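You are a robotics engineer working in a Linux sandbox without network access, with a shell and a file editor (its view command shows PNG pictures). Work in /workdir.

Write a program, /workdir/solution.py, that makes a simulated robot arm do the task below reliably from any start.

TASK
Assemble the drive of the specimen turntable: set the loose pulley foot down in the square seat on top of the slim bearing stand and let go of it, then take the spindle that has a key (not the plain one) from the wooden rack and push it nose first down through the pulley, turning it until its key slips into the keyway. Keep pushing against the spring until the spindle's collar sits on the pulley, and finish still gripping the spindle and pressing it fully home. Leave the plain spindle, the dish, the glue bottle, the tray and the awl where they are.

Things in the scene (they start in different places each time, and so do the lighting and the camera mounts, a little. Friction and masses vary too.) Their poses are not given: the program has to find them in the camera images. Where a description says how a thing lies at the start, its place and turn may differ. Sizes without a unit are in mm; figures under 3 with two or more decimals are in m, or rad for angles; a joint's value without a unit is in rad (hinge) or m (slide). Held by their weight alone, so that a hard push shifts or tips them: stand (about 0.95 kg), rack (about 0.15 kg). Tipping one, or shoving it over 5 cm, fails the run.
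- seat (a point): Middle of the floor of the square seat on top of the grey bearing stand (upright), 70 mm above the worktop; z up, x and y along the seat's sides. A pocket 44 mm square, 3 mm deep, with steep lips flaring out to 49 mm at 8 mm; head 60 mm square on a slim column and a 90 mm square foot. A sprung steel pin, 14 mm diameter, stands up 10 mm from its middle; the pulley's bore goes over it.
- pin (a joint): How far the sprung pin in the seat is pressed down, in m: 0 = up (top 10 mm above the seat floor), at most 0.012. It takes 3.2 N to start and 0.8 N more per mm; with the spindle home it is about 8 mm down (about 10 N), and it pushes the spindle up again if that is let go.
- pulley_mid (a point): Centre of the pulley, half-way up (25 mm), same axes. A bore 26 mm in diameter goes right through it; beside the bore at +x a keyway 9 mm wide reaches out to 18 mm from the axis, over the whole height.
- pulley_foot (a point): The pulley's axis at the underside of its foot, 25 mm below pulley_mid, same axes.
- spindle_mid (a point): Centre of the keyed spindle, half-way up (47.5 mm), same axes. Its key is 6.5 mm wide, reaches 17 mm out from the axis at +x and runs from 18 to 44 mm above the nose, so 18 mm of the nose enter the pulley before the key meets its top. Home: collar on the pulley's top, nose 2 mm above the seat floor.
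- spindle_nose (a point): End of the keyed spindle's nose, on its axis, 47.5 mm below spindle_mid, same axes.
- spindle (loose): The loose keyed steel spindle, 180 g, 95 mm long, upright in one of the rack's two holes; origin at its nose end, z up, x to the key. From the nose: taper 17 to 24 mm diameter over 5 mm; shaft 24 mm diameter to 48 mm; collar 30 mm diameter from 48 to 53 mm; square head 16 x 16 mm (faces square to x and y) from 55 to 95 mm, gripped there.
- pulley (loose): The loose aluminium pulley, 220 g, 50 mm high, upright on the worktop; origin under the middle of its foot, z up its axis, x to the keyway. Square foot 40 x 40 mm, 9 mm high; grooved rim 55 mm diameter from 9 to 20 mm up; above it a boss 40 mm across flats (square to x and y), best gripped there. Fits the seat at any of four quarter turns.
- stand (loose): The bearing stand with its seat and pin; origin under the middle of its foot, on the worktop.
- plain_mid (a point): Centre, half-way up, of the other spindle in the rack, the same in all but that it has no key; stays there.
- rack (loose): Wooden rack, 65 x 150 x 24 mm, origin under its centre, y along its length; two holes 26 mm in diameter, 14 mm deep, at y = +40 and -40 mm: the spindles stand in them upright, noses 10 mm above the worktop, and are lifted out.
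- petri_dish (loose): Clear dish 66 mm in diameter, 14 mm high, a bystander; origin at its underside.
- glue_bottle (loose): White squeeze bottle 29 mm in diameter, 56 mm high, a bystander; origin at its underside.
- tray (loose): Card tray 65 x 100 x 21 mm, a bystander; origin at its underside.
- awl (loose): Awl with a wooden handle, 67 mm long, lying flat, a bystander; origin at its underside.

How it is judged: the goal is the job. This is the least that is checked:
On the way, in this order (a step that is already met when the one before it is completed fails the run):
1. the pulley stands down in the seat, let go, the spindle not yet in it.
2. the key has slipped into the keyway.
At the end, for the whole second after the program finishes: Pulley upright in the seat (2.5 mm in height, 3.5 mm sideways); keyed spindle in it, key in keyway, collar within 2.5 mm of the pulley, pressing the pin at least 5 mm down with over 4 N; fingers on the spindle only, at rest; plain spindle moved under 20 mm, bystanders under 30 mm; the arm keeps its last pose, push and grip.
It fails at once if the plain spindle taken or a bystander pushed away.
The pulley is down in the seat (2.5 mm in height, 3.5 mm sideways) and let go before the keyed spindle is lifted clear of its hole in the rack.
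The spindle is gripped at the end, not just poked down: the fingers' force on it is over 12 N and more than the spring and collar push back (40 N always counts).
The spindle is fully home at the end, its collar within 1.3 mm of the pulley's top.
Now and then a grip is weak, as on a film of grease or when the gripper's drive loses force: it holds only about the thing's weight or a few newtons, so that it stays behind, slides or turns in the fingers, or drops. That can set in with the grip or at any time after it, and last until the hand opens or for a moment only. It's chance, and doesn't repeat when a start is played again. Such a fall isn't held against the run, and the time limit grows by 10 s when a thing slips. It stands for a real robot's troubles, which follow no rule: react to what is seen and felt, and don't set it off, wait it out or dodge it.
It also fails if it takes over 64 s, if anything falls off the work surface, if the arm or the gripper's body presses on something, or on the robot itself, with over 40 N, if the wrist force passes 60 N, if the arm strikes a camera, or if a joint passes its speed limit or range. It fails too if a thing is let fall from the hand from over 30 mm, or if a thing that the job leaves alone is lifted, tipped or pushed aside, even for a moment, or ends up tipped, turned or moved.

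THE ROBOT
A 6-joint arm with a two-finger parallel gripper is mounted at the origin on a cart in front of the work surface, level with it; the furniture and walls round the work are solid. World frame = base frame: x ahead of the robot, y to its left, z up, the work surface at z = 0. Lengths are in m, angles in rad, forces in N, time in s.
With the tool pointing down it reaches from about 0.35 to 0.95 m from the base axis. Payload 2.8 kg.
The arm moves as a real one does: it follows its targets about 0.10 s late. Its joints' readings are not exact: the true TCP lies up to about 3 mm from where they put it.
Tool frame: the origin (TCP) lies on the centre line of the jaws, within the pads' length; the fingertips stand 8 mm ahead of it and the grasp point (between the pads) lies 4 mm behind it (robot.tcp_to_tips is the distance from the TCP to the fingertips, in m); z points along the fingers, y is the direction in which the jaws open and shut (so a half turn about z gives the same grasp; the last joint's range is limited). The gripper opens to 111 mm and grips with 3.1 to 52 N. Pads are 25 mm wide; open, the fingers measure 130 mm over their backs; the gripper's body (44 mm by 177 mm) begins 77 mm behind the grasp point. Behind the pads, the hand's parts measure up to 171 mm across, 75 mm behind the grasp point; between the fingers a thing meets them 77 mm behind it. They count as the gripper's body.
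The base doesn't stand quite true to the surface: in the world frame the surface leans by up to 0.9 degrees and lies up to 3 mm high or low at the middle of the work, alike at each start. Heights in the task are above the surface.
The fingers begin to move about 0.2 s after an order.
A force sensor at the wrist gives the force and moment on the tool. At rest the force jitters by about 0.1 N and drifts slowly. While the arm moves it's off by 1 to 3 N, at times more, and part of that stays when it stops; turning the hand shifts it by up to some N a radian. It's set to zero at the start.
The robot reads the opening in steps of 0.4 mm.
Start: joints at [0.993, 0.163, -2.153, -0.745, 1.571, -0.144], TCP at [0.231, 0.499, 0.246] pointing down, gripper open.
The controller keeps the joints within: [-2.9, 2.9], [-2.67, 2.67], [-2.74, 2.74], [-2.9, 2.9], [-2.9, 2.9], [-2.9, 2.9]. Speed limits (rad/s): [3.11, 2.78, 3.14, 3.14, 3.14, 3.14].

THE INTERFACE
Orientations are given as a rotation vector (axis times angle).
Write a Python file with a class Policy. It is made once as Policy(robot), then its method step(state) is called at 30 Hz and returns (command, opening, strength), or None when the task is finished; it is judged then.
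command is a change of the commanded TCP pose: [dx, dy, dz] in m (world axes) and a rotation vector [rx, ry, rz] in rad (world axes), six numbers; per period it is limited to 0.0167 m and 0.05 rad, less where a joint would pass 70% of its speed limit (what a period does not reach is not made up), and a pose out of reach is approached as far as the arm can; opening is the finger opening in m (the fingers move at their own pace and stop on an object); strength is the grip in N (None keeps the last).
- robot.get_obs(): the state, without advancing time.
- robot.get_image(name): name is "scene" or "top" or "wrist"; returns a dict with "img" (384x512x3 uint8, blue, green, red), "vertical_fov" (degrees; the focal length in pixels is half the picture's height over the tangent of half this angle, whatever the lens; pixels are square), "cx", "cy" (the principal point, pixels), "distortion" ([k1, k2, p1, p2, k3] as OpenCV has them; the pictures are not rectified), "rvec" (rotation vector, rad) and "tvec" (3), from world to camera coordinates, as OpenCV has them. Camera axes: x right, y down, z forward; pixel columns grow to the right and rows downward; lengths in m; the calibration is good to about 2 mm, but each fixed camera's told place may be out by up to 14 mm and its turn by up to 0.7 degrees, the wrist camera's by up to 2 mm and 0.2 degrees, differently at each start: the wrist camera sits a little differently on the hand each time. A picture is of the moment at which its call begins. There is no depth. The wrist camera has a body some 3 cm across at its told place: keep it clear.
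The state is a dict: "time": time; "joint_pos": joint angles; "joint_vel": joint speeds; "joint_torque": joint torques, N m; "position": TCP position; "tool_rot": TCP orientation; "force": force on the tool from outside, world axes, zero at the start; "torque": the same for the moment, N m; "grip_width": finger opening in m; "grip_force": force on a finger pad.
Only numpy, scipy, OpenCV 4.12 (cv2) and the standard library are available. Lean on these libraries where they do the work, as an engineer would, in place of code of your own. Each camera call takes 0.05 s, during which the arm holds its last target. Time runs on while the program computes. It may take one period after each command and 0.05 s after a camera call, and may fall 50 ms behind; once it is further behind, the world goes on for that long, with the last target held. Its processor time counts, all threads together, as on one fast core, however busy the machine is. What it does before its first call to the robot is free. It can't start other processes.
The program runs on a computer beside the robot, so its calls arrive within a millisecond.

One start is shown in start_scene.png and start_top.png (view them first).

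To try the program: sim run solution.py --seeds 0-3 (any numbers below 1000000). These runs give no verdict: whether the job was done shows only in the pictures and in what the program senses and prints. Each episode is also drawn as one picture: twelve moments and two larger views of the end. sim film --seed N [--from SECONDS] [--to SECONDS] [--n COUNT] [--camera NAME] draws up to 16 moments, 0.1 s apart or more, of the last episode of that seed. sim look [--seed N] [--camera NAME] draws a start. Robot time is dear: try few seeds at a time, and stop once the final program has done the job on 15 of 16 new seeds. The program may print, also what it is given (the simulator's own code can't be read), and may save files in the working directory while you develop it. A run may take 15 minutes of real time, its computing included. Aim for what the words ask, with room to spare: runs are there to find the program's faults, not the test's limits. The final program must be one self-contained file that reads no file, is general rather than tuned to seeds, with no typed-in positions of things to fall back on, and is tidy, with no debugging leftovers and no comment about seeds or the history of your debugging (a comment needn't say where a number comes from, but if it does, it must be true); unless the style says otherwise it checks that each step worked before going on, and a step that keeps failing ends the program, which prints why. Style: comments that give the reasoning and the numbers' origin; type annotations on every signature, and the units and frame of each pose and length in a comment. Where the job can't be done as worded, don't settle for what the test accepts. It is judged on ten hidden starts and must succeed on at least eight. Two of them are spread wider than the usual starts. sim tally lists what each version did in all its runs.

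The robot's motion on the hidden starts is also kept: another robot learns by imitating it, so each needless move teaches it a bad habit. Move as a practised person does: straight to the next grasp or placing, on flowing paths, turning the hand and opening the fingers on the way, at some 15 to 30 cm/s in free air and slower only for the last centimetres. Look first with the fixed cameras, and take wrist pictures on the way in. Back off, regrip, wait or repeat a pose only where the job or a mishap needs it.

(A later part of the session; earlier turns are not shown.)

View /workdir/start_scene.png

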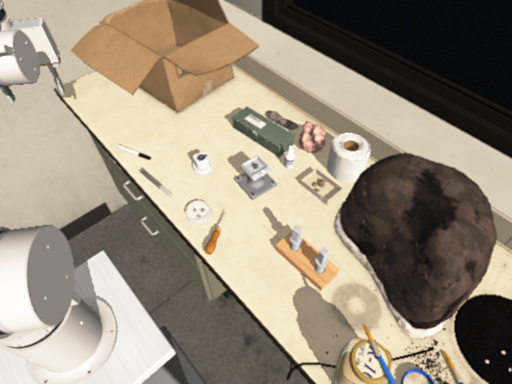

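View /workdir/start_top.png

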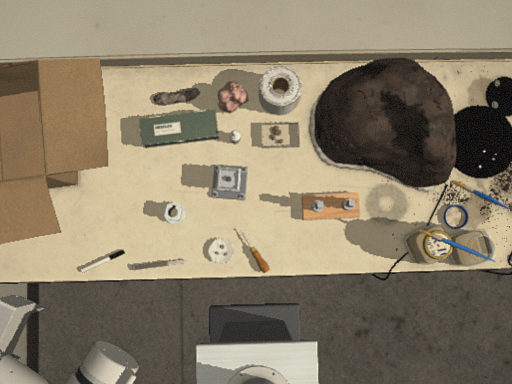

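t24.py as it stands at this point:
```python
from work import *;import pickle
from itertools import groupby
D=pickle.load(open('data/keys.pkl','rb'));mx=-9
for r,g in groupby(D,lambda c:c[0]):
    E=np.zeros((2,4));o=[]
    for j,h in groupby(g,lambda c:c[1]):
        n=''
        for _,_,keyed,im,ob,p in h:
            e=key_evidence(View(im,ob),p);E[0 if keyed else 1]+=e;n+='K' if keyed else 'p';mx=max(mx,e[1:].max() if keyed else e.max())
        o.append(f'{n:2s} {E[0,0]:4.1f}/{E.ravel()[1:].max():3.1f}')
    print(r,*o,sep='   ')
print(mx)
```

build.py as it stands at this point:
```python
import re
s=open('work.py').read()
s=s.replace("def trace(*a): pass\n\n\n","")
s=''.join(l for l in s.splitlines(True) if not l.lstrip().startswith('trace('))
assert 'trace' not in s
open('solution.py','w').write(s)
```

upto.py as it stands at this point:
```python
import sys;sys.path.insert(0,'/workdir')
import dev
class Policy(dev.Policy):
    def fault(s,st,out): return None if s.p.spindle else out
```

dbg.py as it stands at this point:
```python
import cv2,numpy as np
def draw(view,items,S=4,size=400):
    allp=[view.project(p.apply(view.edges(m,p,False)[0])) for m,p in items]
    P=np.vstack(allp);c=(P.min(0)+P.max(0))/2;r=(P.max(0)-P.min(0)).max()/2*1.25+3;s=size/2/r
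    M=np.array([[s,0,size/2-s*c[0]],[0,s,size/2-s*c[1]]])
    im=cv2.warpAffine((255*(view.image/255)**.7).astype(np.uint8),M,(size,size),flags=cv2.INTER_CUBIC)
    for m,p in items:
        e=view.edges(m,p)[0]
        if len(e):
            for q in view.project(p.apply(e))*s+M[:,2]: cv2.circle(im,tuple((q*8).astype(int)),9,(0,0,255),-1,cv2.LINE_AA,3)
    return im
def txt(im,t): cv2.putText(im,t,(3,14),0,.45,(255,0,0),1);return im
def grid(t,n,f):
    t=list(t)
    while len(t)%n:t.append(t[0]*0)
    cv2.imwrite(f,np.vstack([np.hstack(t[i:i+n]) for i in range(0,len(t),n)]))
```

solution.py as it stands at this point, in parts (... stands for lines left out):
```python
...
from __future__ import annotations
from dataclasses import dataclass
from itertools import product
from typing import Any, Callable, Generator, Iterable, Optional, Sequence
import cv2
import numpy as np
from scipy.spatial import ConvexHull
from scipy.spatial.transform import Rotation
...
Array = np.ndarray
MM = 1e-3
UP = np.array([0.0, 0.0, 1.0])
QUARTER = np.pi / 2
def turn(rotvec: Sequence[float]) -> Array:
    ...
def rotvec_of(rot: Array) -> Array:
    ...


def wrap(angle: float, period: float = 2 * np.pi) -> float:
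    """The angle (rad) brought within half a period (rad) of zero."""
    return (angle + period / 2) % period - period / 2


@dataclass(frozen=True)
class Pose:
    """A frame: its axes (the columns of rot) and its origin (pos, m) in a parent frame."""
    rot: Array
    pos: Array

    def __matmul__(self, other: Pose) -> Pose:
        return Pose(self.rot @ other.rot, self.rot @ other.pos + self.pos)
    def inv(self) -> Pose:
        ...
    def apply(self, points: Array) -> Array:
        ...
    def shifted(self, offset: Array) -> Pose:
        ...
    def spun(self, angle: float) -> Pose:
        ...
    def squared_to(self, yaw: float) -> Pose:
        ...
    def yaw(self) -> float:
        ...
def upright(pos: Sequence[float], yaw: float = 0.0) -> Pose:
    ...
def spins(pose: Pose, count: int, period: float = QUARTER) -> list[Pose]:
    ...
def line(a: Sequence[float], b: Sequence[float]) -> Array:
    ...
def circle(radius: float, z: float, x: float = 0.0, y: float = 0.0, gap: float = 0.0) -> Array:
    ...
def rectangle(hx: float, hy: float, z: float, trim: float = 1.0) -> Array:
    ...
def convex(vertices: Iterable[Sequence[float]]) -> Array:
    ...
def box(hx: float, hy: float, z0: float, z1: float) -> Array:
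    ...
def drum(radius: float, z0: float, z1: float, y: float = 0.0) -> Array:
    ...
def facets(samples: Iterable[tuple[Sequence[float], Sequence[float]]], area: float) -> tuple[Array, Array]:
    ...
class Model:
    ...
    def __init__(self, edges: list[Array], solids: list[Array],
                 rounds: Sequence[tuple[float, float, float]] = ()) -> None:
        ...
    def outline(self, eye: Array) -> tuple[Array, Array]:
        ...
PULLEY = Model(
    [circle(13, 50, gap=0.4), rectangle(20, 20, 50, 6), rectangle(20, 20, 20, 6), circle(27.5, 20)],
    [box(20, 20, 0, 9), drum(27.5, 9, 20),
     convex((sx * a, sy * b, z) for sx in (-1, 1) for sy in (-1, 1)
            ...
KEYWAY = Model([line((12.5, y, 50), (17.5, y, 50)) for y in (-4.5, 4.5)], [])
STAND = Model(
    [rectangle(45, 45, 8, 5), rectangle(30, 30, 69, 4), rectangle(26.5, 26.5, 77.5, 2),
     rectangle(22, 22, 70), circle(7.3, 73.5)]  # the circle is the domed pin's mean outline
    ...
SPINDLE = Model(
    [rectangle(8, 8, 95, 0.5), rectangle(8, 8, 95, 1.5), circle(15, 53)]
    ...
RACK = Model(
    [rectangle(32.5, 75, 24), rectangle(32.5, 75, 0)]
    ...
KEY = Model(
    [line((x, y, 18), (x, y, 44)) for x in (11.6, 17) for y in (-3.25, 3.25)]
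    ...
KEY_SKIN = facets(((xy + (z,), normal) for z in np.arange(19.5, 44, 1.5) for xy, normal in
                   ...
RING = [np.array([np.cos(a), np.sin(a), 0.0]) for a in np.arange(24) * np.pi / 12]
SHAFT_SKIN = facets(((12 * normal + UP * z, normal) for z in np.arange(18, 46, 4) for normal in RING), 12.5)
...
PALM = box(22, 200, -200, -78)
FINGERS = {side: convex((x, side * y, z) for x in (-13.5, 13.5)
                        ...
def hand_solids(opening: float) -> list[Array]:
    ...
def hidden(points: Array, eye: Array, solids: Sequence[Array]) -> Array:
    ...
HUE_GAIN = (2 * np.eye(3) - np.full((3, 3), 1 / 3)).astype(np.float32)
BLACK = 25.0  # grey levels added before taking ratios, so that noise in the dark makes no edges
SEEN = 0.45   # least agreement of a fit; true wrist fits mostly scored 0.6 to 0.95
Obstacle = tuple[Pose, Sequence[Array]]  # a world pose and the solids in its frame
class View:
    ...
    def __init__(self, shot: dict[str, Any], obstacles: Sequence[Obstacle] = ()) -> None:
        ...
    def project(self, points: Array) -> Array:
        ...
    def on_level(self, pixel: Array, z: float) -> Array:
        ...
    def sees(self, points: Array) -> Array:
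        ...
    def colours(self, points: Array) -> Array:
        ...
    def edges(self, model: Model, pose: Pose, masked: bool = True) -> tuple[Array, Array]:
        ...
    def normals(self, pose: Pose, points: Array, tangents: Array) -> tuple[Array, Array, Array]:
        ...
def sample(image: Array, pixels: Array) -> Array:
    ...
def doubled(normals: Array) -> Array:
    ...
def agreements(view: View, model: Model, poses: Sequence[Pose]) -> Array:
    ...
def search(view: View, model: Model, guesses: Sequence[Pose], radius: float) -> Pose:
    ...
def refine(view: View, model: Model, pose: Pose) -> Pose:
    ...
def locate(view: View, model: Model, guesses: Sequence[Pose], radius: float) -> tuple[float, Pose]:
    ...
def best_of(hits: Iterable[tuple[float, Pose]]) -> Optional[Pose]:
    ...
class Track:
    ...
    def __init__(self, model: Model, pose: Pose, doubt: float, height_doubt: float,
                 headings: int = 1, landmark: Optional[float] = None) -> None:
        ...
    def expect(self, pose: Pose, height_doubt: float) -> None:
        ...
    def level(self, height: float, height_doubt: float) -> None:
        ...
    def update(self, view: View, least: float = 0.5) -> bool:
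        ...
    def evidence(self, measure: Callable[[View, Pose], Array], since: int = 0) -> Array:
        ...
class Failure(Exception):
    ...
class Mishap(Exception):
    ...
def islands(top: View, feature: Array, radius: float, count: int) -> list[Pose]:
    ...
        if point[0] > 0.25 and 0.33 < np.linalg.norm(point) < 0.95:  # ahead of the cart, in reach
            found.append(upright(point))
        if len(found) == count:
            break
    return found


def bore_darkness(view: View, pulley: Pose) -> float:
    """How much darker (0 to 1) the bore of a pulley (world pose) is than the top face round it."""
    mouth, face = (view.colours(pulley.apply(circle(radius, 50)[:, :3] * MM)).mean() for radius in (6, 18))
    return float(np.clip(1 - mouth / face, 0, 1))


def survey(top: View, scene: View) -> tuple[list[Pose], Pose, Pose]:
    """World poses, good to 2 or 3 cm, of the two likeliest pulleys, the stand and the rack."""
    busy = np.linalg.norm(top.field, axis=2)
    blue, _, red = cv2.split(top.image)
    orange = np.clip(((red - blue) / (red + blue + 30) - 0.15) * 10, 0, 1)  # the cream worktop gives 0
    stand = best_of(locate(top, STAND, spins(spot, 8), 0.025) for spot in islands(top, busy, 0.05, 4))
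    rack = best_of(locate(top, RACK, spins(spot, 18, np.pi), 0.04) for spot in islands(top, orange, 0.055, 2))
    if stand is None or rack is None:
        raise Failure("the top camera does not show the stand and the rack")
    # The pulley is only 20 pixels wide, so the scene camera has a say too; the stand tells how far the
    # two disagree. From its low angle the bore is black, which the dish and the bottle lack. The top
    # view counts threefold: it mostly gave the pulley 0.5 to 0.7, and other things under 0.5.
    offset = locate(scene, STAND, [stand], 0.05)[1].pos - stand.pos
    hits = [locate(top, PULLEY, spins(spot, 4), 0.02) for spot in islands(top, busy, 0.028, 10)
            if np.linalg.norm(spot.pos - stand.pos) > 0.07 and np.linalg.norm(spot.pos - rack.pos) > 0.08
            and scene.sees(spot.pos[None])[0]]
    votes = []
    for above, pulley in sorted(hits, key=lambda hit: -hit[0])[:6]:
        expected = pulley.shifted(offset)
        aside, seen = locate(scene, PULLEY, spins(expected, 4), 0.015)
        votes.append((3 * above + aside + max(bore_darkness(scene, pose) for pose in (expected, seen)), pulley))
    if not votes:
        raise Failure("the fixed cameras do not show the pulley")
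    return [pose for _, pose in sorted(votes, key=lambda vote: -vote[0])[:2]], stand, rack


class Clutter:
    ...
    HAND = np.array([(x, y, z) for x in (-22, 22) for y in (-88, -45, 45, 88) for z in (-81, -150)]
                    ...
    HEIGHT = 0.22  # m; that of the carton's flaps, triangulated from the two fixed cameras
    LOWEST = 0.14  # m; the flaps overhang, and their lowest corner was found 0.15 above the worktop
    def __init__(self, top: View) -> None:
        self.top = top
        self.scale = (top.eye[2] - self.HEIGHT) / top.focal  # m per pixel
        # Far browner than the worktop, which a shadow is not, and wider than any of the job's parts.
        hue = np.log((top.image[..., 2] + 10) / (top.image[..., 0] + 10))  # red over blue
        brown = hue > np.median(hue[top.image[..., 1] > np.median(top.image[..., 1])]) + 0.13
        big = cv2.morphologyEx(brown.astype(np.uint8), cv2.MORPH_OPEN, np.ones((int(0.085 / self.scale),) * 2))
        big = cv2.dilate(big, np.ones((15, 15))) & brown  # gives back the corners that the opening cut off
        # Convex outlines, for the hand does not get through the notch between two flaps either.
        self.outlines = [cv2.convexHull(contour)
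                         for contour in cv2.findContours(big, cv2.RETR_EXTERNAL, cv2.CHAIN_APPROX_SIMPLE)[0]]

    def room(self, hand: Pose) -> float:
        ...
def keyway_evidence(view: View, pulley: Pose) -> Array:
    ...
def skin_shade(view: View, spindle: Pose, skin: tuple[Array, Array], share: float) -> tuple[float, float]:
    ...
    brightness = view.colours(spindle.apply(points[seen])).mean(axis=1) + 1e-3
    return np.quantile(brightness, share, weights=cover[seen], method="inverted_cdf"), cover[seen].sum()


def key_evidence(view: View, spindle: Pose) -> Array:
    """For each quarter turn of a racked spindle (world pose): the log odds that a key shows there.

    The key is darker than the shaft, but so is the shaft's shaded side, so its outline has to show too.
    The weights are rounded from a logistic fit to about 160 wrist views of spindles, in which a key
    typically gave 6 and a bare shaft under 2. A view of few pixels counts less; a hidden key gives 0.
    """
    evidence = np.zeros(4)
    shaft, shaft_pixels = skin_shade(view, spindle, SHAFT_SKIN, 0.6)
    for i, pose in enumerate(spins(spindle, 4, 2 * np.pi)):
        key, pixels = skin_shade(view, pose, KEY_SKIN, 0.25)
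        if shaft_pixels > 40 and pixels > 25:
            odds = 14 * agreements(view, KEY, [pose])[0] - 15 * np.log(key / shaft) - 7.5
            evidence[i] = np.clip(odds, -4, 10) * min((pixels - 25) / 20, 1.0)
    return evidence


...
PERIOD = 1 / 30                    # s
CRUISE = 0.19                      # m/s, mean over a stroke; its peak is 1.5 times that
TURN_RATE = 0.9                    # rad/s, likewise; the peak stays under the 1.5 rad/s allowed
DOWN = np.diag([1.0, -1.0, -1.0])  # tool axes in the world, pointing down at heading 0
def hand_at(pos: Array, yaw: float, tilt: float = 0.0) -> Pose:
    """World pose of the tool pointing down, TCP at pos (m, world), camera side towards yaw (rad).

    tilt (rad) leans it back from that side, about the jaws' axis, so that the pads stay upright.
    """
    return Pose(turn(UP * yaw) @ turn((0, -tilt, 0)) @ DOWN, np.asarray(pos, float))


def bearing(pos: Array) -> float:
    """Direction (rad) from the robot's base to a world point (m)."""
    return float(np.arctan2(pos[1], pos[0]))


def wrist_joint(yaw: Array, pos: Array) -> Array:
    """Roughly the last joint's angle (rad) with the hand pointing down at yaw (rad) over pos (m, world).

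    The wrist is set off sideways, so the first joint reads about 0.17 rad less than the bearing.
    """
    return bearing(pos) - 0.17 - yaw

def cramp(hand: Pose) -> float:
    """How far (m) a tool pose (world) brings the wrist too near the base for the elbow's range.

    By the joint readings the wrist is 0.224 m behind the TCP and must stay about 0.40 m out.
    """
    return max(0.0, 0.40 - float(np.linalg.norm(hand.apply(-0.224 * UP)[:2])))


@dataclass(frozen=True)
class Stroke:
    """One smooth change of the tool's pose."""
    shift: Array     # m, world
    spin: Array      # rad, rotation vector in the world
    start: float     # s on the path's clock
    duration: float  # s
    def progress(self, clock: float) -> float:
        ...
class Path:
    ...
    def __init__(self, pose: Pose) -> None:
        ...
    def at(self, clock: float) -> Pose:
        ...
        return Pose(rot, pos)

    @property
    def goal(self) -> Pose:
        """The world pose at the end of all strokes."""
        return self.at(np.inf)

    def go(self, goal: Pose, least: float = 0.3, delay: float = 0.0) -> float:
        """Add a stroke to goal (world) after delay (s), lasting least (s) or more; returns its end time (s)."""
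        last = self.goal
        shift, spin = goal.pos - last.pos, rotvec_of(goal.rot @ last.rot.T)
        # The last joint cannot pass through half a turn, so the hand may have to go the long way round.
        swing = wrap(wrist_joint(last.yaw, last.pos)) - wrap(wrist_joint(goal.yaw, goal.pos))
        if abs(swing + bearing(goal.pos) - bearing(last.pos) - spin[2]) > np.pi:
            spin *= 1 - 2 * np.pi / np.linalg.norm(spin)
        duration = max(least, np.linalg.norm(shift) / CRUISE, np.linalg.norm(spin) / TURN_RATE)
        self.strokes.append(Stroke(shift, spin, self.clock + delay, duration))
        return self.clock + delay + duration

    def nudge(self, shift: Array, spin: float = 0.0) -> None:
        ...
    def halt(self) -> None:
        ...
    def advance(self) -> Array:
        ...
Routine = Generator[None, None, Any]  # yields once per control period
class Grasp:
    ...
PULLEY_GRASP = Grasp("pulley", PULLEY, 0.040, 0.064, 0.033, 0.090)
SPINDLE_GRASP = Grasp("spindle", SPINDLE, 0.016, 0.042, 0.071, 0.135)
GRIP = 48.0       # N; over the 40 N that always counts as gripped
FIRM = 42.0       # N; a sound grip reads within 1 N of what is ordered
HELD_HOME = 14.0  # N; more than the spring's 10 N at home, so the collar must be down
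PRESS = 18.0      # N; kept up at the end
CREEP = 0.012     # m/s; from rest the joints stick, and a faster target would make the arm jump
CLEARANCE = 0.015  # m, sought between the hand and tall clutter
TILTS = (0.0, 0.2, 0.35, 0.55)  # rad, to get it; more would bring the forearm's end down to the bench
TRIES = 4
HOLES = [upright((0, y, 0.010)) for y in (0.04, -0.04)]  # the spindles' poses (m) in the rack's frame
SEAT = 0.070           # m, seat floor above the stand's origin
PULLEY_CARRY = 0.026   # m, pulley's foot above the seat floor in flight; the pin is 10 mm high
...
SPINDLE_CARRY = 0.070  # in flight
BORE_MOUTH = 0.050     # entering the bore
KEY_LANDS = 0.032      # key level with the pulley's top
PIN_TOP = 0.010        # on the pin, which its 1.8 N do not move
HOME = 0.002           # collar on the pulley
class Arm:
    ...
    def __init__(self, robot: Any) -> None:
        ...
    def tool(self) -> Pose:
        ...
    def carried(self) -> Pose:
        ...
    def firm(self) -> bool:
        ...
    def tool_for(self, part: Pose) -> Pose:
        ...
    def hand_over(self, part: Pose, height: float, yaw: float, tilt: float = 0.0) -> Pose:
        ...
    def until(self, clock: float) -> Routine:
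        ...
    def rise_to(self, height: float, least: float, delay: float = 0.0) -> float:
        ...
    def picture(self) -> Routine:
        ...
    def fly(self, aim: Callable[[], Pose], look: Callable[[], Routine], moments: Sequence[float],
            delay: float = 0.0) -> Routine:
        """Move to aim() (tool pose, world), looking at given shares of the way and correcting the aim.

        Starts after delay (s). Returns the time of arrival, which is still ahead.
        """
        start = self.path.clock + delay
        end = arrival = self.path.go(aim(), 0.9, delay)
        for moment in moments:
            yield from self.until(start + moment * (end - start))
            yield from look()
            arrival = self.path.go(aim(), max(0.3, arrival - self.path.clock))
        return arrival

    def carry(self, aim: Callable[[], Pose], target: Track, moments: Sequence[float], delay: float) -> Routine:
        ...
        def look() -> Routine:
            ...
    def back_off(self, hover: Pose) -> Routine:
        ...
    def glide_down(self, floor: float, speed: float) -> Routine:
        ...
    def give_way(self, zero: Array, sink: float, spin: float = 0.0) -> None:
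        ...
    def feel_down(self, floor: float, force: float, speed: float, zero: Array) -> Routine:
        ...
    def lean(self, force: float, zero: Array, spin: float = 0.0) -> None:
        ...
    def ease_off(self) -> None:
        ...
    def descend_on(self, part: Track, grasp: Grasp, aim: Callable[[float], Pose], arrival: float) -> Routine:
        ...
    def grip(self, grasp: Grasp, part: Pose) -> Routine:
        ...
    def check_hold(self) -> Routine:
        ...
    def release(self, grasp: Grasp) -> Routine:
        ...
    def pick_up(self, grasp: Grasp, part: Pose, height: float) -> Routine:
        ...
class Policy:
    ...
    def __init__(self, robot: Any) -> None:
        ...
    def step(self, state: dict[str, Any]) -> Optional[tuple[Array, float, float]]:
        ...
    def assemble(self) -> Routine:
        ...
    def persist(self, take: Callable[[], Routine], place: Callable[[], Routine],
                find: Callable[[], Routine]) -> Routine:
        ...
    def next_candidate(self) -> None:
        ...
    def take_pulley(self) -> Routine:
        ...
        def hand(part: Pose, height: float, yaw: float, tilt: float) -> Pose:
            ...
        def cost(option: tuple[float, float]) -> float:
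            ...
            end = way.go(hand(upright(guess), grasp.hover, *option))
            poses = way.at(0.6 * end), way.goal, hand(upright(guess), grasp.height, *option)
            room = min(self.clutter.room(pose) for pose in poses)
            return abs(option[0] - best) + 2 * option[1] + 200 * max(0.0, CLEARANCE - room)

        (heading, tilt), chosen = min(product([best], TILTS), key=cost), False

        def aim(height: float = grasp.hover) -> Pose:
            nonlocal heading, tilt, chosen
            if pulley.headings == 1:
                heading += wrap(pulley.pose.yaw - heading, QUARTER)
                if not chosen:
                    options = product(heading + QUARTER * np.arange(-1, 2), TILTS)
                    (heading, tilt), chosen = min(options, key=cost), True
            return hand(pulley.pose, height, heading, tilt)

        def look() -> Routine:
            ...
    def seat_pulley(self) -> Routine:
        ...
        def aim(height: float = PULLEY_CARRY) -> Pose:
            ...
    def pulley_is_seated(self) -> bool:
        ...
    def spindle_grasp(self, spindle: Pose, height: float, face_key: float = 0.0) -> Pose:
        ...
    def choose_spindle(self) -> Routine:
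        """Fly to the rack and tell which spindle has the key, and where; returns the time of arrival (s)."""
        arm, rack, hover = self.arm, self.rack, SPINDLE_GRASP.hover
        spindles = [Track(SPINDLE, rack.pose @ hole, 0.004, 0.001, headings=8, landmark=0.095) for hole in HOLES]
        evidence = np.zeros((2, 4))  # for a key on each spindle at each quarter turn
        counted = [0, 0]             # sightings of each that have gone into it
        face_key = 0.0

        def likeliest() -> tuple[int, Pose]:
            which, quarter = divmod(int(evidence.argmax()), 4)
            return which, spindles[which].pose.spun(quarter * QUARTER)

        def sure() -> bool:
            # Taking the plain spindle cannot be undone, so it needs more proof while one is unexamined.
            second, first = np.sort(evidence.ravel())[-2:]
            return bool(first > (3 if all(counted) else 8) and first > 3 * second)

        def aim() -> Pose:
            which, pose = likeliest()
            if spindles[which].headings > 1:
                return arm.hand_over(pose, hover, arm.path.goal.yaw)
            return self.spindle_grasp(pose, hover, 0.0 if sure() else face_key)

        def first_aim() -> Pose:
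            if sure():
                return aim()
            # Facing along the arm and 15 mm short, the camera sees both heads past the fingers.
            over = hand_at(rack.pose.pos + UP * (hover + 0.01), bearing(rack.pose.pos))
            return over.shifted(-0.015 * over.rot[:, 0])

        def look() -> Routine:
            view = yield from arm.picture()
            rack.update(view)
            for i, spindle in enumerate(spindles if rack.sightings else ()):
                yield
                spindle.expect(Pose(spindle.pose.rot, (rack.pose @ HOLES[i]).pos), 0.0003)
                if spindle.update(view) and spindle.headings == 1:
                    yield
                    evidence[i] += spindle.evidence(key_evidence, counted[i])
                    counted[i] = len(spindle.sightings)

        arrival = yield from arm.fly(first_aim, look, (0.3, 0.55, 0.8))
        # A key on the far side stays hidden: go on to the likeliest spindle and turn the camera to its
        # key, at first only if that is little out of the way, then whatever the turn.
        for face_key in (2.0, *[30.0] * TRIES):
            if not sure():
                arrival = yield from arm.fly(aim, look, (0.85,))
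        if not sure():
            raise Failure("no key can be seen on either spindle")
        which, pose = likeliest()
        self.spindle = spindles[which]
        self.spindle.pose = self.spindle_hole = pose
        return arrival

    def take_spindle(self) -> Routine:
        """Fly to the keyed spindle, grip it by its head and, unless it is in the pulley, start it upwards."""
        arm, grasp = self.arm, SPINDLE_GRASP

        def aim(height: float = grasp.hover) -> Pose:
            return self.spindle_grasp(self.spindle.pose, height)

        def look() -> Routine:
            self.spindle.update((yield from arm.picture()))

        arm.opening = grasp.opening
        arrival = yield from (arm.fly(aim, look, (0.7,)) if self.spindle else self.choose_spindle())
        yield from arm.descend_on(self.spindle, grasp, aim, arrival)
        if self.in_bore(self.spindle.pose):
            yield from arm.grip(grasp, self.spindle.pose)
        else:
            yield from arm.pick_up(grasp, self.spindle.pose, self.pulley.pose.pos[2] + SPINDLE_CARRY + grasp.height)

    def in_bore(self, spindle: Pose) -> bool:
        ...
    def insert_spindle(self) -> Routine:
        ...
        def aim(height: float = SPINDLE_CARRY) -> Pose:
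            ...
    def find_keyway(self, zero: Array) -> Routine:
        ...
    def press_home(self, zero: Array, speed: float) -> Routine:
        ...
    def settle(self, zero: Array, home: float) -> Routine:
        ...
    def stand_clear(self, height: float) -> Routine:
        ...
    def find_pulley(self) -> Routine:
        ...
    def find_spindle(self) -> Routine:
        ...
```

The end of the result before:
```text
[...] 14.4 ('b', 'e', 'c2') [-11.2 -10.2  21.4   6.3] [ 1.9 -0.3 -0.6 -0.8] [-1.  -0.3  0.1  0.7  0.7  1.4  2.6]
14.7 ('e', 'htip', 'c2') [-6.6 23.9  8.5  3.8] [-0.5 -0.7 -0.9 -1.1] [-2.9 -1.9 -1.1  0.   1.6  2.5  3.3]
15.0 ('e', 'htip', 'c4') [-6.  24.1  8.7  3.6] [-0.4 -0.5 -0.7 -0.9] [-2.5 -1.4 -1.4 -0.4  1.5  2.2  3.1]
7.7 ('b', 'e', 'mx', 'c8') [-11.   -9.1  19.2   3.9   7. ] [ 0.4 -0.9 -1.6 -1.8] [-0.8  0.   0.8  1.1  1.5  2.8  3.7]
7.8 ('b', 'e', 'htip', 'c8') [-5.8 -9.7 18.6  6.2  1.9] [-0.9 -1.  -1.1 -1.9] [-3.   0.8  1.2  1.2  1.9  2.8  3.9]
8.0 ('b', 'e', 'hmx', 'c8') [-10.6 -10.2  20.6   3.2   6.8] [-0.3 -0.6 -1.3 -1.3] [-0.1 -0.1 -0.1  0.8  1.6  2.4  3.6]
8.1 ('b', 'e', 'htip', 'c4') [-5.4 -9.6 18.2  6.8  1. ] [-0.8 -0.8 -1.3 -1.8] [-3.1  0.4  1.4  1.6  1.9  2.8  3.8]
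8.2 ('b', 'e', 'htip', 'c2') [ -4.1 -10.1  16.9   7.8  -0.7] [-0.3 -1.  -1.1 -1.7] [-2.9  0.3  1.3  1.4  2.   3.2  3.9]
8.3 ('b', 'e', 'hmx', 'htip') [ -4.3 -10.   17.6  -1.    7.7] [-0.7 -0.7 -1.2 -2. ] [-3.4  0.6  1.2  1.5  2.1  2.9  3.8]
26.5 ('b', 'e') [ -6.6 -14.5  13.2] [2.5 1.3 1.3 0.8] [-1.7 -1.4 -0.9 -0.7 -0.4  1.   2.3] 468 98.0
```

```bash
cd /workdir && python - <<'E'
s=open('work.py').read()
def rep(a,b):
    global s
    assert s.count(a)==1,a
    s=s.replace(a,b)
a=s.index("    The key is darker than the shaft, but so is"); b=s.index('    """\n    evidence = np.zeros(4)')
s=s[:a]+'''    The key is darker than the shaft, but so is the shaft's shaded side, so its outline has to show too.
    Head-on, the outline lies mostly against the shaft and scores lower, which is made up for. The
    weights are a logistic fit to about 190 wrist views of spindles, in which a key gave 0 or more and a
    bare shaft under 1.5. A view of few pixels counts less; a hidden key gives 0.
'''+s[b:]
rep('''            odds = 14 * agreements(view, KEY, [pose])[0] - 15 * np.log(key / shaft) - 7.5
''','''            head_on = np.cos(bearing(pose.inv().apply(view.eye))) ** 4
            odds = 21.6 * agreements(view, KEY, [pose])[0] - 9.6 * np.log(key / shaft) + 7.2 * head_on - 10.7
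''')
rep('''def bearing(pos: Array) -> float:
    """Direction (rad) from the robot's base to a world point (m)."""
    return float(np.arctan2(pos[1], pos[0]))


''','')
rep('''@dataclass(frozen=True)
class Pose:''','''def bearing(pos: Array) -> float:
    """Direction (rad) of a point (m) about its frame's z axis: for a world point, as seen from the base."""
    return float(np.arctan2(pos[1], pos[0]))


@dataclass(frozen=True)
class Pose:''')
rep("if spindle.update(view) and spindle.headings == 1:","if spindle.update(view, 0.4) and spindle.headings == 1:")
# a flight is over only when every stroke is
rep('''    def go(self, goal: Pose, least''','''    @property
    def end(self) -> float:
        """The time (s) on the path's clock at which the goal is reached."""
        return max((stroke.start + stroke.duration for stroke in self.strokes), default=self.clock)

    def go(self, goal: Pose, least''')
rep('''        end = arrival = self.path.go(aim(), 0.9, delay)
        for moment in moments:
            yield from self.until(start + moment * (end - start))
            yield from look()
            arrival = self.path.go(aim(), max(0.3, arrival - self.path.clock))
        return arrival
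''','''        self.path.go(aim(), 0.9, delay)
        end = self.path.end  # an earlier stroke may outlast this one
        for moment in moments:
            yield from self.until(start + moment * (end - start))
            yield from look()
            self.path.go(aim(), max(0.3, self.path.end - self.path.clock))
        return self.path.end
''')
rep('''        def aim(height: float = grasp.hover) -> Pose:
            return self.spindle_grasp(self.spindle.pose, height)

''','''        def aim() -> Pose:
            return self.spindle_grasp(self.spindle.pose, grasp.hover)

        def aim_down(height: float) -> Pose:
            # The grasp is settled by now: a further quarter turn would land a finger on the head.
            return arm.hand_over(self.spindle.pose, height, self.spindle.pose.squared_to(arm.path.goal.yaw).yaw)

''')
rep("yield from arm.descend_on(self.spindle, grasp, aim, arrival)","yield from arm.descend_on(self.spindle, grasp, aim_down, arrival)")
open('work.py','w').write(s)
E
python t24.py
```

```text
006b   p   0.0/0.0   Kp  2.4/0.0   Kp  2.4/0.0   K   3.7/0.0   K   7.9/0.0   Kp  8.9/0.0   Kp 14.4/0.0
15bd   p   0.0/0.0   pK 10.0/0.0   pK 19.1/0.0   pK 27.0/0.0
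175a   p   0.0/0.0   Kp  9.4/0.0   Kp 17.1/0.0   Kp 27.1/0.0
17cc   p   0.0/0.0   pK  9.9/0.0   pK 15.5/0.0   pK 25.4/0.0
1c01   Kp  3.2/0.0   Kp  5.3/0.0   Kp 10.3/0.0
26e8   Kp  4.7/0.0   Kp 10.2/0.0   K  13.6/0.0
2faf   pK  1.7/0.0   pK  4.8/0.0   pK  5.9/0.0   pK  7.7/0.0   pK  8.0/0.0   pK 13.6/0.0   pK 15.0/0.0
35f2   p   0.0/0.0   pK 10.0/0.0   pK 18.3/0.0   pK 28.3/-2.6
3773   K   7.0/0.0   Kp 11.4/0.0   Kp 15.5/0.0   Kp 23.3/0.0
388d   pK  8.9/0.0   pK 11.4/0.0   pK 20.6/0.0
4fed   p   0.0/0.0   pK  2.8/0.0   pK  3.3/0.0   pK  6.9/0.0   pK 10.1/-0.0   pK 13.8/-0.1   pK 15.5/-0.9   K  17.0/-1.5
5717   K   1.4/0.0   pK 11.4/0.0   pK 20.8/0.0   pK 29.7/0.0
59f9   Kp 10.0/0.0   Kp 14.7/0.0   Kp 22.4/0.0
6f9f   p   0.0/0.0   pK  9.6/0.0   pK 13.5/0.0   K  16.9/0.0
91c0   K   8.8/0.0   pK 18.4/0.0   pK 28.0/0.0
9374   K   9.4/0.0   Kp 14.4/0.0   Kp 19.9/0.0
9601   Kp 10.0/0.0   Kp 18.3/0.0   K  23.8/0.0
967b   p   0.0/0.0   pK  8.9/0.0   pK 14.8/0.0   K  19.7/0.0
9dac   K   8.2/0.0   Kp  8.4/0.0   Kp 13.1/0.0   Kp 20.9/0.0
abe1   K  10.0/0.0   p  10.0/0.0   pK 15.8/0.0   pK 23.0/0.0
afdb   p   0.0/0.0   pK  3.1/0.0   pK  6.9/0.0   pK  9.2/0.0
cdda   K   6.8/0.0   Kp 10.8/0.0   Kp 12.7/0.0   Kp 15.9/0.0
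d66f   p   0.0/0.0   pK 10.0/0.0   pK 20.0/0.0   K  21.1/0.0
dfed   p   0.0/0.0   Kp 10.0/0.0   Kp 20.0/0.0   Kp 25.5/0.0
e25e   K  10.0/0.0   p  10.0/0.0   pK 16.9/0.0   pK 22.0/0.0
ee2c   p   0.0/0.0   pK  1.9/0.0   K   5.7/0.0
fa88   K  10.0/0.0   Kp 20.0/0.0   Kp 28.1/0.0   K  37.0/0.0
ff5d   p   0.0/0.0   Kp 10.0/0.0   Kp 20.0/0.0   Kp 29.5/0.0
1.02599448004392
```

```bash
cd /workdir && sed -i 's/first > (3 if all(counted) else 8)/first > (2.5 if all(counted) else 8)/' work.py && python build.py && python -m pyflakes solution.py; awk 'length>116{print FNR": "length}' solution.py; sim run solution.py --seeds 301,309,400-403 | grep -v "drawn\|printed"; sim tally | tail -1
```

```text
seed 301: ran (18.95 s, 0.13 s of it while the program computed)
  peaks (forces smoothed over 0.04 s; joint_speed as a share of its limit): {'wrist_N': 17.39, 'joint_speed': 0.5}
    Done: the spindle is home, pressed with 19 N
seed 309: ran (15.89 s, 0.14 s of it while the program computed)
  peaks (forces smoothed over 0.04 s; joint_speed as a share of its limit): {'wrist_N': 20.61, 'joint_speed': 0.63}
    Done: the spindle is home, pressed with 21 N
seed 400: ran (17.37 s, 0.12 s of it while the program computed)
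  peaks (forces smoothed over 0.04 s; joint_speed as a share of its limit): {'wrist_N': 17.94, 'joint_speed': 0.48}
    Done: the spindle is home, pressed with 20 N
seed 401: ran (17.57 s, 0.12 s of it while the program computed)
  peaks (forces smoothed over 0.04 s; joint_speed as a share of its limit): {'wrist_N': 20.54, 'joint_speed': 0.37}
    Done: the spindle is home, pressed with 20 N
seed 402: ran (16.64 s, 0.12 s of it while the program computed)
  peaks (forces smoothed over 0.04 s; joint_speed as a share of its limit): {'wrist_N': 24.35, 'joint_speed': 0.39}
    Done: the spindle is home, pressed with 18 N
seed 403: ran (15.27 s, 0.14 s of it while the program computed)
  peaks (forces smoothed over 0.04 s; joint_speed as a share of its limit): {'wrist_N': 17.16, 'joint_speed': 0.4}
    Giving up: no key can be seen on either spindle
6 run
version 18, solution.py as it stands: 6 runs, on seeds 301,309,400-403; peak wrist force 24 N, highest fall 0 mm, largest shift of a thing to be left alone 1 mm
```

```bash
cd /workdir && sim run upto.py --seeds 403 > o1.txt; grep "seed\|log\|key \|SPINDLE\|RACK\|Giv" o1.txt | grep -v drawn; k=$(grep " log " o1.txt | awk '{print $2}'); python - <<E
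import pickle,cv2,numpy as np
from dbg import *
L=pickle.load(open('data/run_$k.pkl','rb'))
grid([txt(p[2]['img'].copy(),str(i)) for i,p in list(enumerate(L['pics']))[-9:]],3,'a.png')
E
```

View /workdir/a.png

```text
seed 403: ran (15.21 s, 0.11 s of it while the program computed)
    Giving up: no key can be seen on either spindle
    log b305
    7.88 key [[0. 0. 0. 0.] [0. 0. 0. 0.]]
    8.72 key [[0. 0. 0. 0.] [0. 0. 0. 0.]]
    9.61 track RACK 14 [ 380.2 -514.1   -2.9] r[0.  0.  9.9] 1.00 0.18
    9.61 key [[0. 0. 0. 0.] [0. 0. 0. 0.]]
    10.46 track RACK 15 [ 367.9 -496.7   -2.9] r[0.  0.  9.9] 1.00 0.08
    10.46 key [[0. 0. 0. 0.] [0. 0. 0. 0.]]
    11.31 track RACK 16 [ 395.6 -519.9   -2.9] r[ 0.   0.  11.8] 1.00 0.10
    11.31 key [[0. 0. 0. 0.] [0. 0. 0. 0.]]
    12.16 track RACK 17 [ 396.7 -518.7   -2.9] r[ 0.   0.  10.7] 1.00 0.09
    12.16 key [[0. 0. 0. 0.] [0. 0. 0. 0.]]
    13.01 track RACK 18 [ 396.8 -519.2   -2.9] r[ 0.   0.  10.5] 1.00 0.09
    13.01 key [[0. 0. 0. 0.] [0. 0. 0. 0.]]
    13.86 track RACK 19 [ 368.4 -498.    -2.9] r[ 0.  0. 10.] 1.00 0.08
    13.86 key [[0. 0. 0. 0.] [0. 0. 0. 0.]]
```

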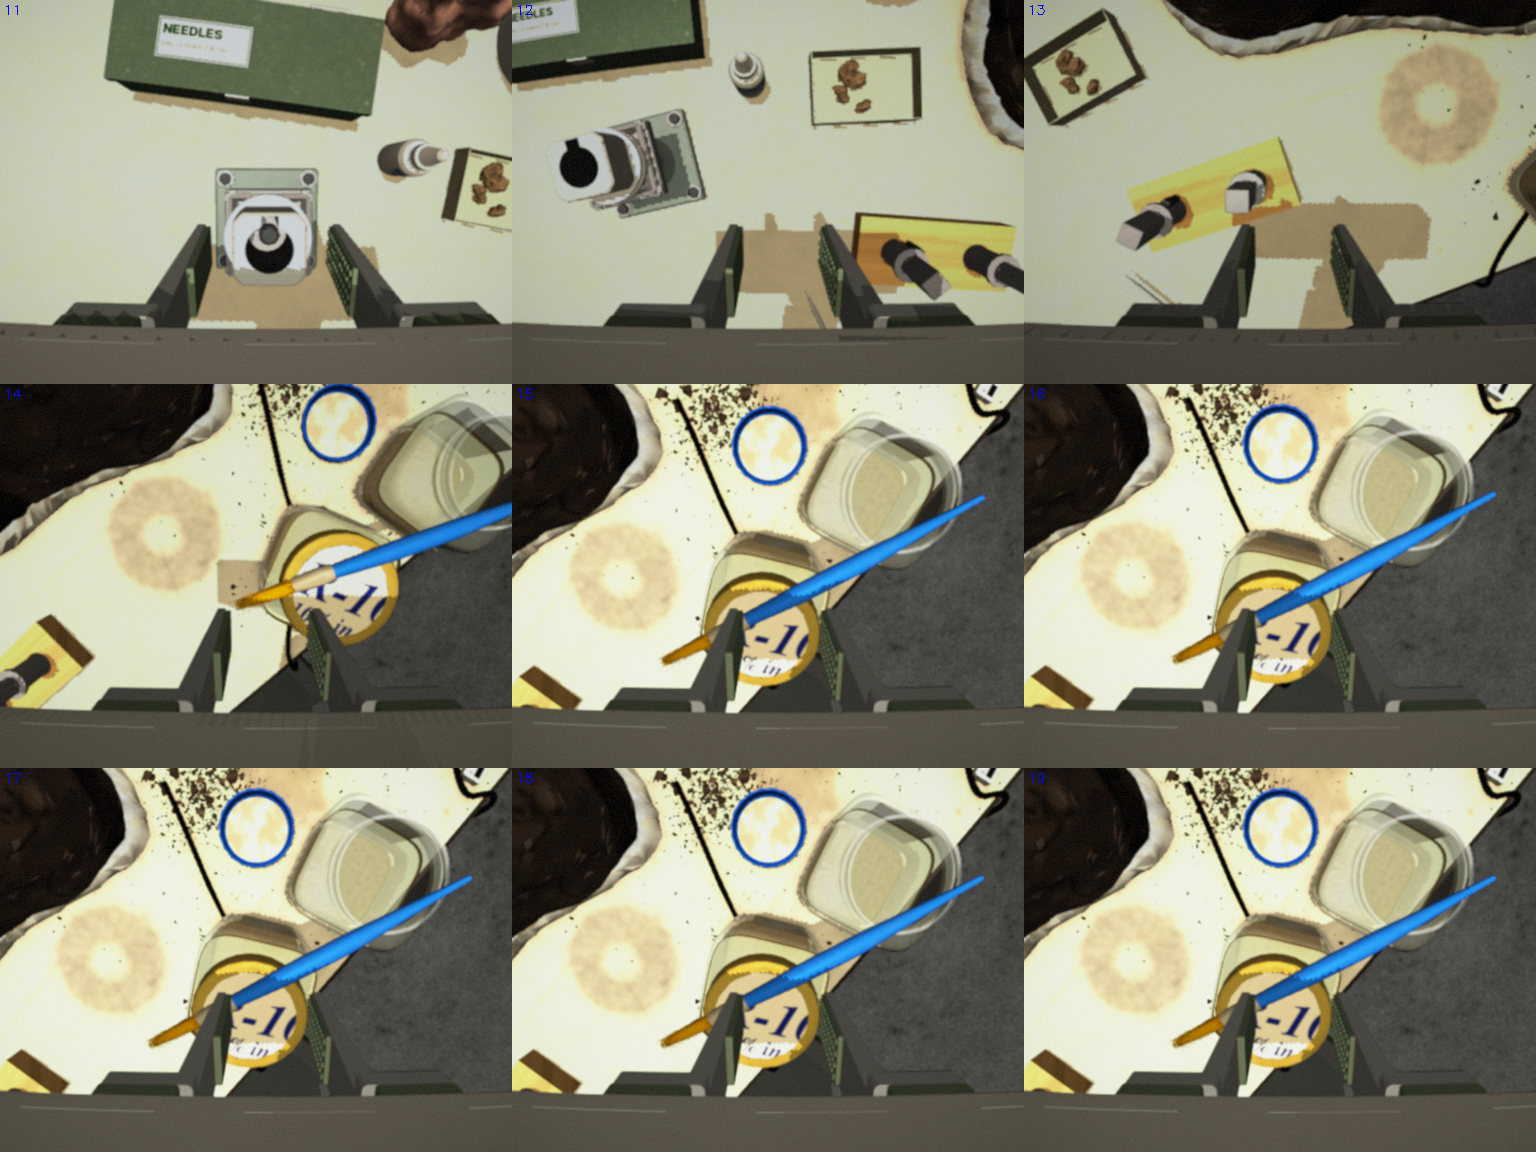

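```bash
cd /workdir && cat > t26.py <<'E'
from work import *;import pickle,glob
S={f[9:13]:pickle.load(open(f,'rb'))['pics'][0][2] for f in sorted(glob.glob('data/run_*'))}
S.update({str(k):d['top'] for k,d in pickle.load(open('data/looks.pkl','rb')).items()})
v=View(S['b305']);cv2.imwrite('a.png',cv2.resize(S['b305']['img'][60:300],None,fx=3,fy=3))
for k,im in S.items():
    top=View(im);blue,green,red=cv2.split(top.image);busy=np.linalg.norm(top.field,axis=2)
    old=np.clip(((red-blue)/(red+blue+30)-.15)*10,0,1)
    h=(red-blue)/(red+blue+30);base=np.median(h[green>np.median(green)]);new=np.clip((h-base-.05)*10,0,1)
    o=[]
    for f,r,n,M,sp,rad in((old,.055,3,RACK,lambda s:spins(s,18,np.pi),.04),(new,.055,3,RACK,lambda s:spins(s,18,np.pi),.04),(busy,.05,5,STAND,lambda s:spins(s,8),.025)):
        o.append(' '.join(f'{locate(top,M,sp(s),rad)[0]:.2f}' for s in islands(top,f,r,n)))
    print(k,f'{base:.2f}',*o,sep=' | ')
E
python t26.py
```

View /workdir/a.png

```text
006b | 0.13 | 0.87 0.41 0.40 | 0.87 0.40 0.41 | 0.74 0.27 0.23 0.16 0.30
15bd | 0.10 | 0.82 0.41 0.37 | 0.82 0.41 0.37 | 0.73 0.29 0.27 0.37 0.17
175a | 0.12 | 0.88 0.41 0.40 | 0.88 0.41 0.40 | 0.65 0.24 0.20 0.22 0.28
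17cc | 0.11 | 0.87 0.41 0.40 | 0.87 0.41 0.40 | 0.54 0.24 0.31 0.35 0.28
1c01 | 0.14 | 0.82 0.42 0.39 | 0.82 0.42 0.39 | 0.74 0.25 0.24 0.39 0.18
26e8 | 0.06 | 0.86 0.42 0.41 | 0.86 0.42 0.37 | 0.64 0.28 0.25 0.26 0.25
2715 | 0.12 | 0.86 0.40 0.38 | 0.86 0.40 0.38 | 0.71 0.37 0.31 0.24 0.38
2faf | 0.04 | 0.85 0.40 0.40 | 0.85 0.40 0.42 | 0.58 0.26 0.36 0.23 0.30
35f2 | 0.07 | 0.89 0.42 0.39 | 0.42 0.89 0.42 | 0.62 0.24 0.31 0.32 0.25
3773 | 0.02 | 0.90 0.42 0.24 | 0.90 0.42 0.42 | 0.60 0.26 0.32 0.26 0.34
388d | 0.11 | 0.90 0.41 0.39 | 0.90 0.41 0.39 | 0.73 0.25 0.33 0.23 0.22
4fed | 0.10 | 0.87 0.41 0.38 | 0.87 0.41 0.38 | 0.66 0.25 0.35 0.29 0.28
5717 | 0.05 | 0.87 0.36 0.23 | 0.87 0.42 0.23 | 0.65 0.24 0.29 0.25 0.21
59f9 | 0.07 | 0.90 0.42 0.43 | 0.90 0.42 0.41 | 0.60 0.24 0.27 0.31 0.23
6f9f | 0.13 | 0.79 0.42 0.40 | 0.79 0.40 0.42 | 0.70 0.19 0.25 0.27 0.29
91c0 | 0.06 | 0.88 0.44 0.40 | 0.88 0.44 0.37 | 0.58 0.26 0.34 0.36 0.29
9374 | 0.03 | 0.90 0.38 0.23 | 0.90 0.41 0.38 | 0.72 0.24 0.25 0.27 0.21
9601 | 0.10 | 0.90 0.44 0.36 | 0.90 0.44 0.36 | 0.63 0.24 0.36 0.26 0.35
967b | 0.14 | 0.87 0.41 0.38 | 0.87 0.41 0.38 | 0.67 0.35 0.30 0.20 0.27
9dac | 0.12 | 0.88 0.40 0.39 | 0.88 0.40 0.39 | 0.38 0.76 0.22 0.22 0.15
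abe1 | 0.12 | 0.85 0.39 0.42 | 0.85 0.39 0.42 | 0.69 0.25 0.16 0.25 0.21
afdb | 0.13 | 0.88 0.37 0.26 | 0.88 0.37 0.40 | 0.76 0.21 0.22 0.28 0.29
b305 | 0.01 | 0.36 0.32 0.39 | 0.87 0.42 0.41 | 0.69 0.27 0.27 0.35 0.30
cdda | 0.02 | 0.85 0.38 0.27 | 0.85 0.40 0.36 | 0.70 0.28 0.25 0.27 0.08
d66f | 0.02 | 0.87 0.39 0.39 | 0.87 0.41 0.37 | 0.63 0.24 0.30 0.28 0.23
dfed | 0.12 | 0.91 0.41 0.37 | 0.91 0.41 0.37 | 0.65 0.25 0.32 0.23 0.24
e25e | 0.12 | 0.84 0.40 0.37 | 0.84 0.40 0.37 | 0.64 0.36 0.26 0.28 0.27
ee2c | 0.06 | 0.42 0.87 0.40 | 0.88 0.42 0.43 | 0.72 0.25 0.29 0.30 0.25
fa88 | 0.11 | 0.91 0.41 0.41 | 0.91 0.41 0.41 | 0.63 0.40 0.23 0.31 0.23
ff5d | 0.03 | 0.82 0.41 0.41 | 0.82 0.41 0.26 | 0.63 0.25 0.26 0.22 0.16
101 | 0.08 | 0.82 0.42 0.42 | 0.42 0.82 0.42 | 0.69 0.41 0.34 0.36 0.19
102 | 0.10 | 0.84 0.40 0.41 | 0.84 0.40 0.41 | 0.73 0.31 0.32 0.32 0.26
103 | 0.04 | 0.84 0.41 0.40 | 0.85 0.41 0.42 | 0.56 0.24 0.22 0.37 0.33
104 | 0.10 | 0.80 0.40 0.41 | 0.80 0.40 0.41 | 0.62 0.21 0.36 0.30 0.21
105 | 0.06 | 0.42 0.88 0.42 | 0.88 0.42 0.43 | 0.72 0.22 0.32 0.26 0.33
106 | 0.10 | 0.89 0.43 0.36 | 0.89 0.43 0.36 | 0.23 0.62 0.36 0.26 0.38
107 | 0.04 | 0.88 0.41 0.40 | 0.88 0.41 0.39 | 0.63 0.25 0.28 0.29 0.24
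108 | 0.11 | 0.87 0.41 0.39 | 0.87 0.41 0.39 | 0.70 0.27 0.32 0.24 0.23
109 | 0.10 | 0.90 0.41 0.38 | 0.90 0.41 0.38 | 0.54 0.25 0.31 0.24 0.23
110 | 0.13 | 0.88 0.37 0.40 | 0.88 0.37 0.40 | 0.76 0.21 0.23 0.31 0.24
111 | 0.14 | 0.88 0.41 0.38 | 0.88 0.41 0.38 | 0.67 0.34 0.29 0.20 0.28
112 | 0.11 | 0.90 0.41 0.39 | 0.90 0.41 0.39 | 0.72 0.25 0.28 0.25 0.22
113 | 0.06 | 0.91 0.41 0.41 | 0.91 0.41 0.43 | 0.62 0.25 0.28 0.31 0.14
114 | 0.02 | 0.86 0.41 0.27 | 0.86 0.42 0.19 | 0.61 0.22 0.26 0.39 0.34
115 | 0.02 | 0.90 0.40 0.41 | 0.90 0.41 0.41 | 0.66 0.25 0.22 0.33 0.39
116 | 0.06 | 0.83 0.44 0.44 | 0.83 0.45 0.39 | 0.61 0.24 0.33 0.36 0.22
117 | 0.11 | 0.85 0.37 0.43 | 0.85 0.37 0.43 | 0.76 0.33 0.27 0.15 0.26
118 | 0.07 | 0.90 0.42 0.43 | 0.90 0.42 0.43 | 0.61 0.25 0.26 0.34 0.23
119 | 0.09 | 0.90 0.39 0.31 | 0.90 0.39 0.31 | 0.63 0.24 0.29 0.40 0.26
120 | 0.03 | 0.87 0.43 0.42 | 0.87 0.43 0.43 | 0.59 0.24 0.35 0.34 0.19
121 | 0.10 | 0.87 0.41 0.42 | 0.87 0.41 0.42 | 0.71 0.31 0.25 0.27 0.36
122 | 0.11 | 0.86 0.43 0.37 | 0.86 0.43 0.37 | 0.62 0.23 0.39 0.35 0.27
123 | 0.12 | 0.86 0.40 0.41 | 0.86 0.40 0.41 | 0.69 0.24 0.16 0.25 0.21
124 | 0.12 | 0.88 0.41 0.42 | 0.88 0.41 0.42 | 0.63 0.34 0.24 0.31 0.24
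125 | 0.07 | 0.90 0.41 0.40 | 0.90 0.41 0.42 | 0.64 0.25 0.32 0.27 0.20
126 | 0.10 | 0.88 0.44 0.40 | 0.88 0.44 0.40 | 0.73 0.26 0.33 0.33 0.20
127 | 0.10 | 0.87 0.41 0.38 | 0.87 0.41 0.38 | 0.63 0.32 0.29 0.23 0.37
128 | 0.09 | 0.85 0.41 0.41 | 0.85 0.41 0.41 | 0.66 0.26 0.34 0.25 0.25
129 | 0.12 | 0.84 0.41 0.39 | 0.84 0.41 0.39 | 0.74 0.27 0.22 0.32 0.25
130 | 0.04 | 0.81 0.42 0.43 | 0.80 0.42 0.41 | 0.66 0.24 0.25 0.29 0.19
```

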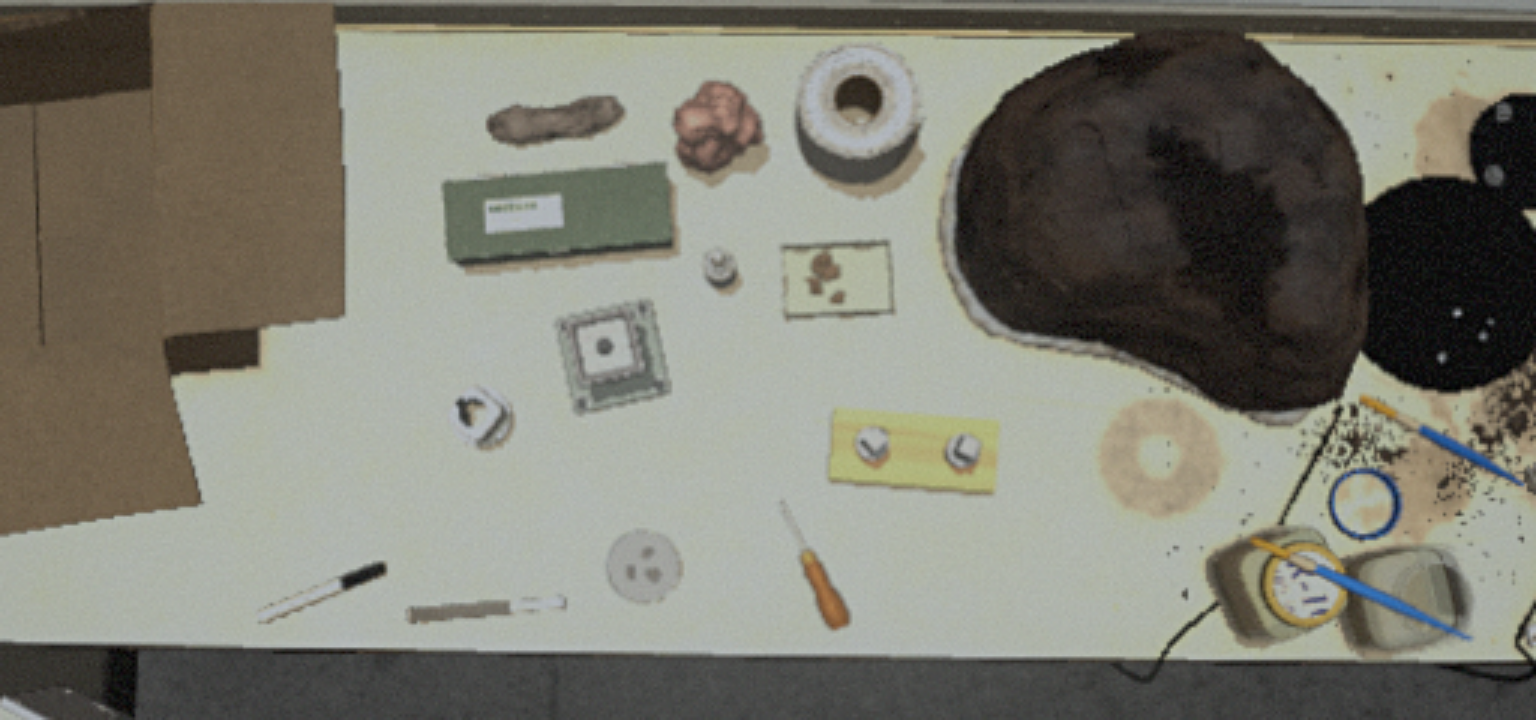

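```bash
cd /workdir && python - <<'E'
s=open('work.py').read()
def rep(a,b):
    global s
    assert s.count(a)==1,a
    s=s.replace(a,b)
a=s.index("    blue, _, red = cv2.split(top.image)\n"); b=s.index("    # The pulley is only 20 pixels wide")
s=s[:a]+'''    wooden = np.clip((warmth(top) - 0.12) * 5, 0, 1)
    # In 60 top views the stand scored 0.54 or more and the rack 0.79; other things up to 0.41 and 0.45.
    stand = convincing((locate(top, STAND, spins(spot, 8), 0.025) for spot in islands(top, busy, 0.05, 8)), 0.5)
    spots = islands(top, wooden, 0.055, 6) + islands(top, busy, 0.055, 8)
    rack = convincing((locate(top, RACK, spins(spot, 18, np.pi), 0.04) for spot in spots), 0.65)
    if stand is None or rack is None:
        raise Failure("the top camera does not show the stand and the rack")
'''+s[b:]
rep('''def bore_darkness(''','''def convincing(hits: Iterable[tuple[float, Pose]], bar: float) -> Optional[Pose]:
    """The first world pose whose score reaches bar, or failing that the best, if there is any."""
    weak = []
    for score, pose in hits:
        if score >= bar:
            return pose
        weak.append((score, pose))
    return best_of(weak)


def warmth(top: View) -> Array:
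    """Each pixel's log ratio of red to blue, less the worktop's, which takes out the lighting's colour."""
    blue, green, red = cv2.split(top.image)
    hue = np.log((red + 10) / (blue + 10))
    return hue - np.median(hue[green > np.median(green)])  # the brighter half is mostly worktop


def bore_darkness(''')
a=s.index("        hue = np.log((top.image[..., 2]"); b=s.index("        big = cv2.morphologyEx")
s=s[:a]+"        brown = warmth(top) > 0.13\n"+s[b:]
rep('''        # A key on the far side stays hidden''','''        if not rack.sightings:
            raise Failure("the rack is not where the top camera saw it")
        # A key on the far side stays hidden''')
open('work.py','w').write(s)
E
python build.py; python -m pyflakes solution.py; awk 'length>116{print FNR": "length}' solution.py
cat > t27.py <<'E'
from work import *;import pickle,glob,time
S={}
for f in sorted(glob.glob('data/run_*')):
    L=pickle.load(open(f,'rb'));G=[x for x in L['fits'] if x[1]=='PULLEY'];S[f[9:13]]=(L['pics'][0][2],L['pics'][1][2],G[0][4])
S.update({str(k):(d['top'],d['scene'],None) for k,d in pickle.load(open('data/looks.pkl','rb')).items()})
o=[]
for k,(a,b,p) in S.items():
    top=View(a);t=time.process_time();P,st,rk=survey(top,View(b));t=time.process_time()-t
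    o.append((agreements(top,STAND,[st])[0],agreements(top,RACK,[rk])[0],0 if p is None else np.linalg.norm((P[0].pos-p)[:2]),len(Clutter(top).outlines),t))
print(len(o),np.min(o,0).round(3),np.max(o,0).round(3),np.mean(o,0).round(2))
E
python t27.py
```

```text
60 [0.539 0.787 0.    1.    0.401] [ 0.763  0.911  0.026 10.     0.656] [0.66 0.87 0.01 1.6  0.53]
```

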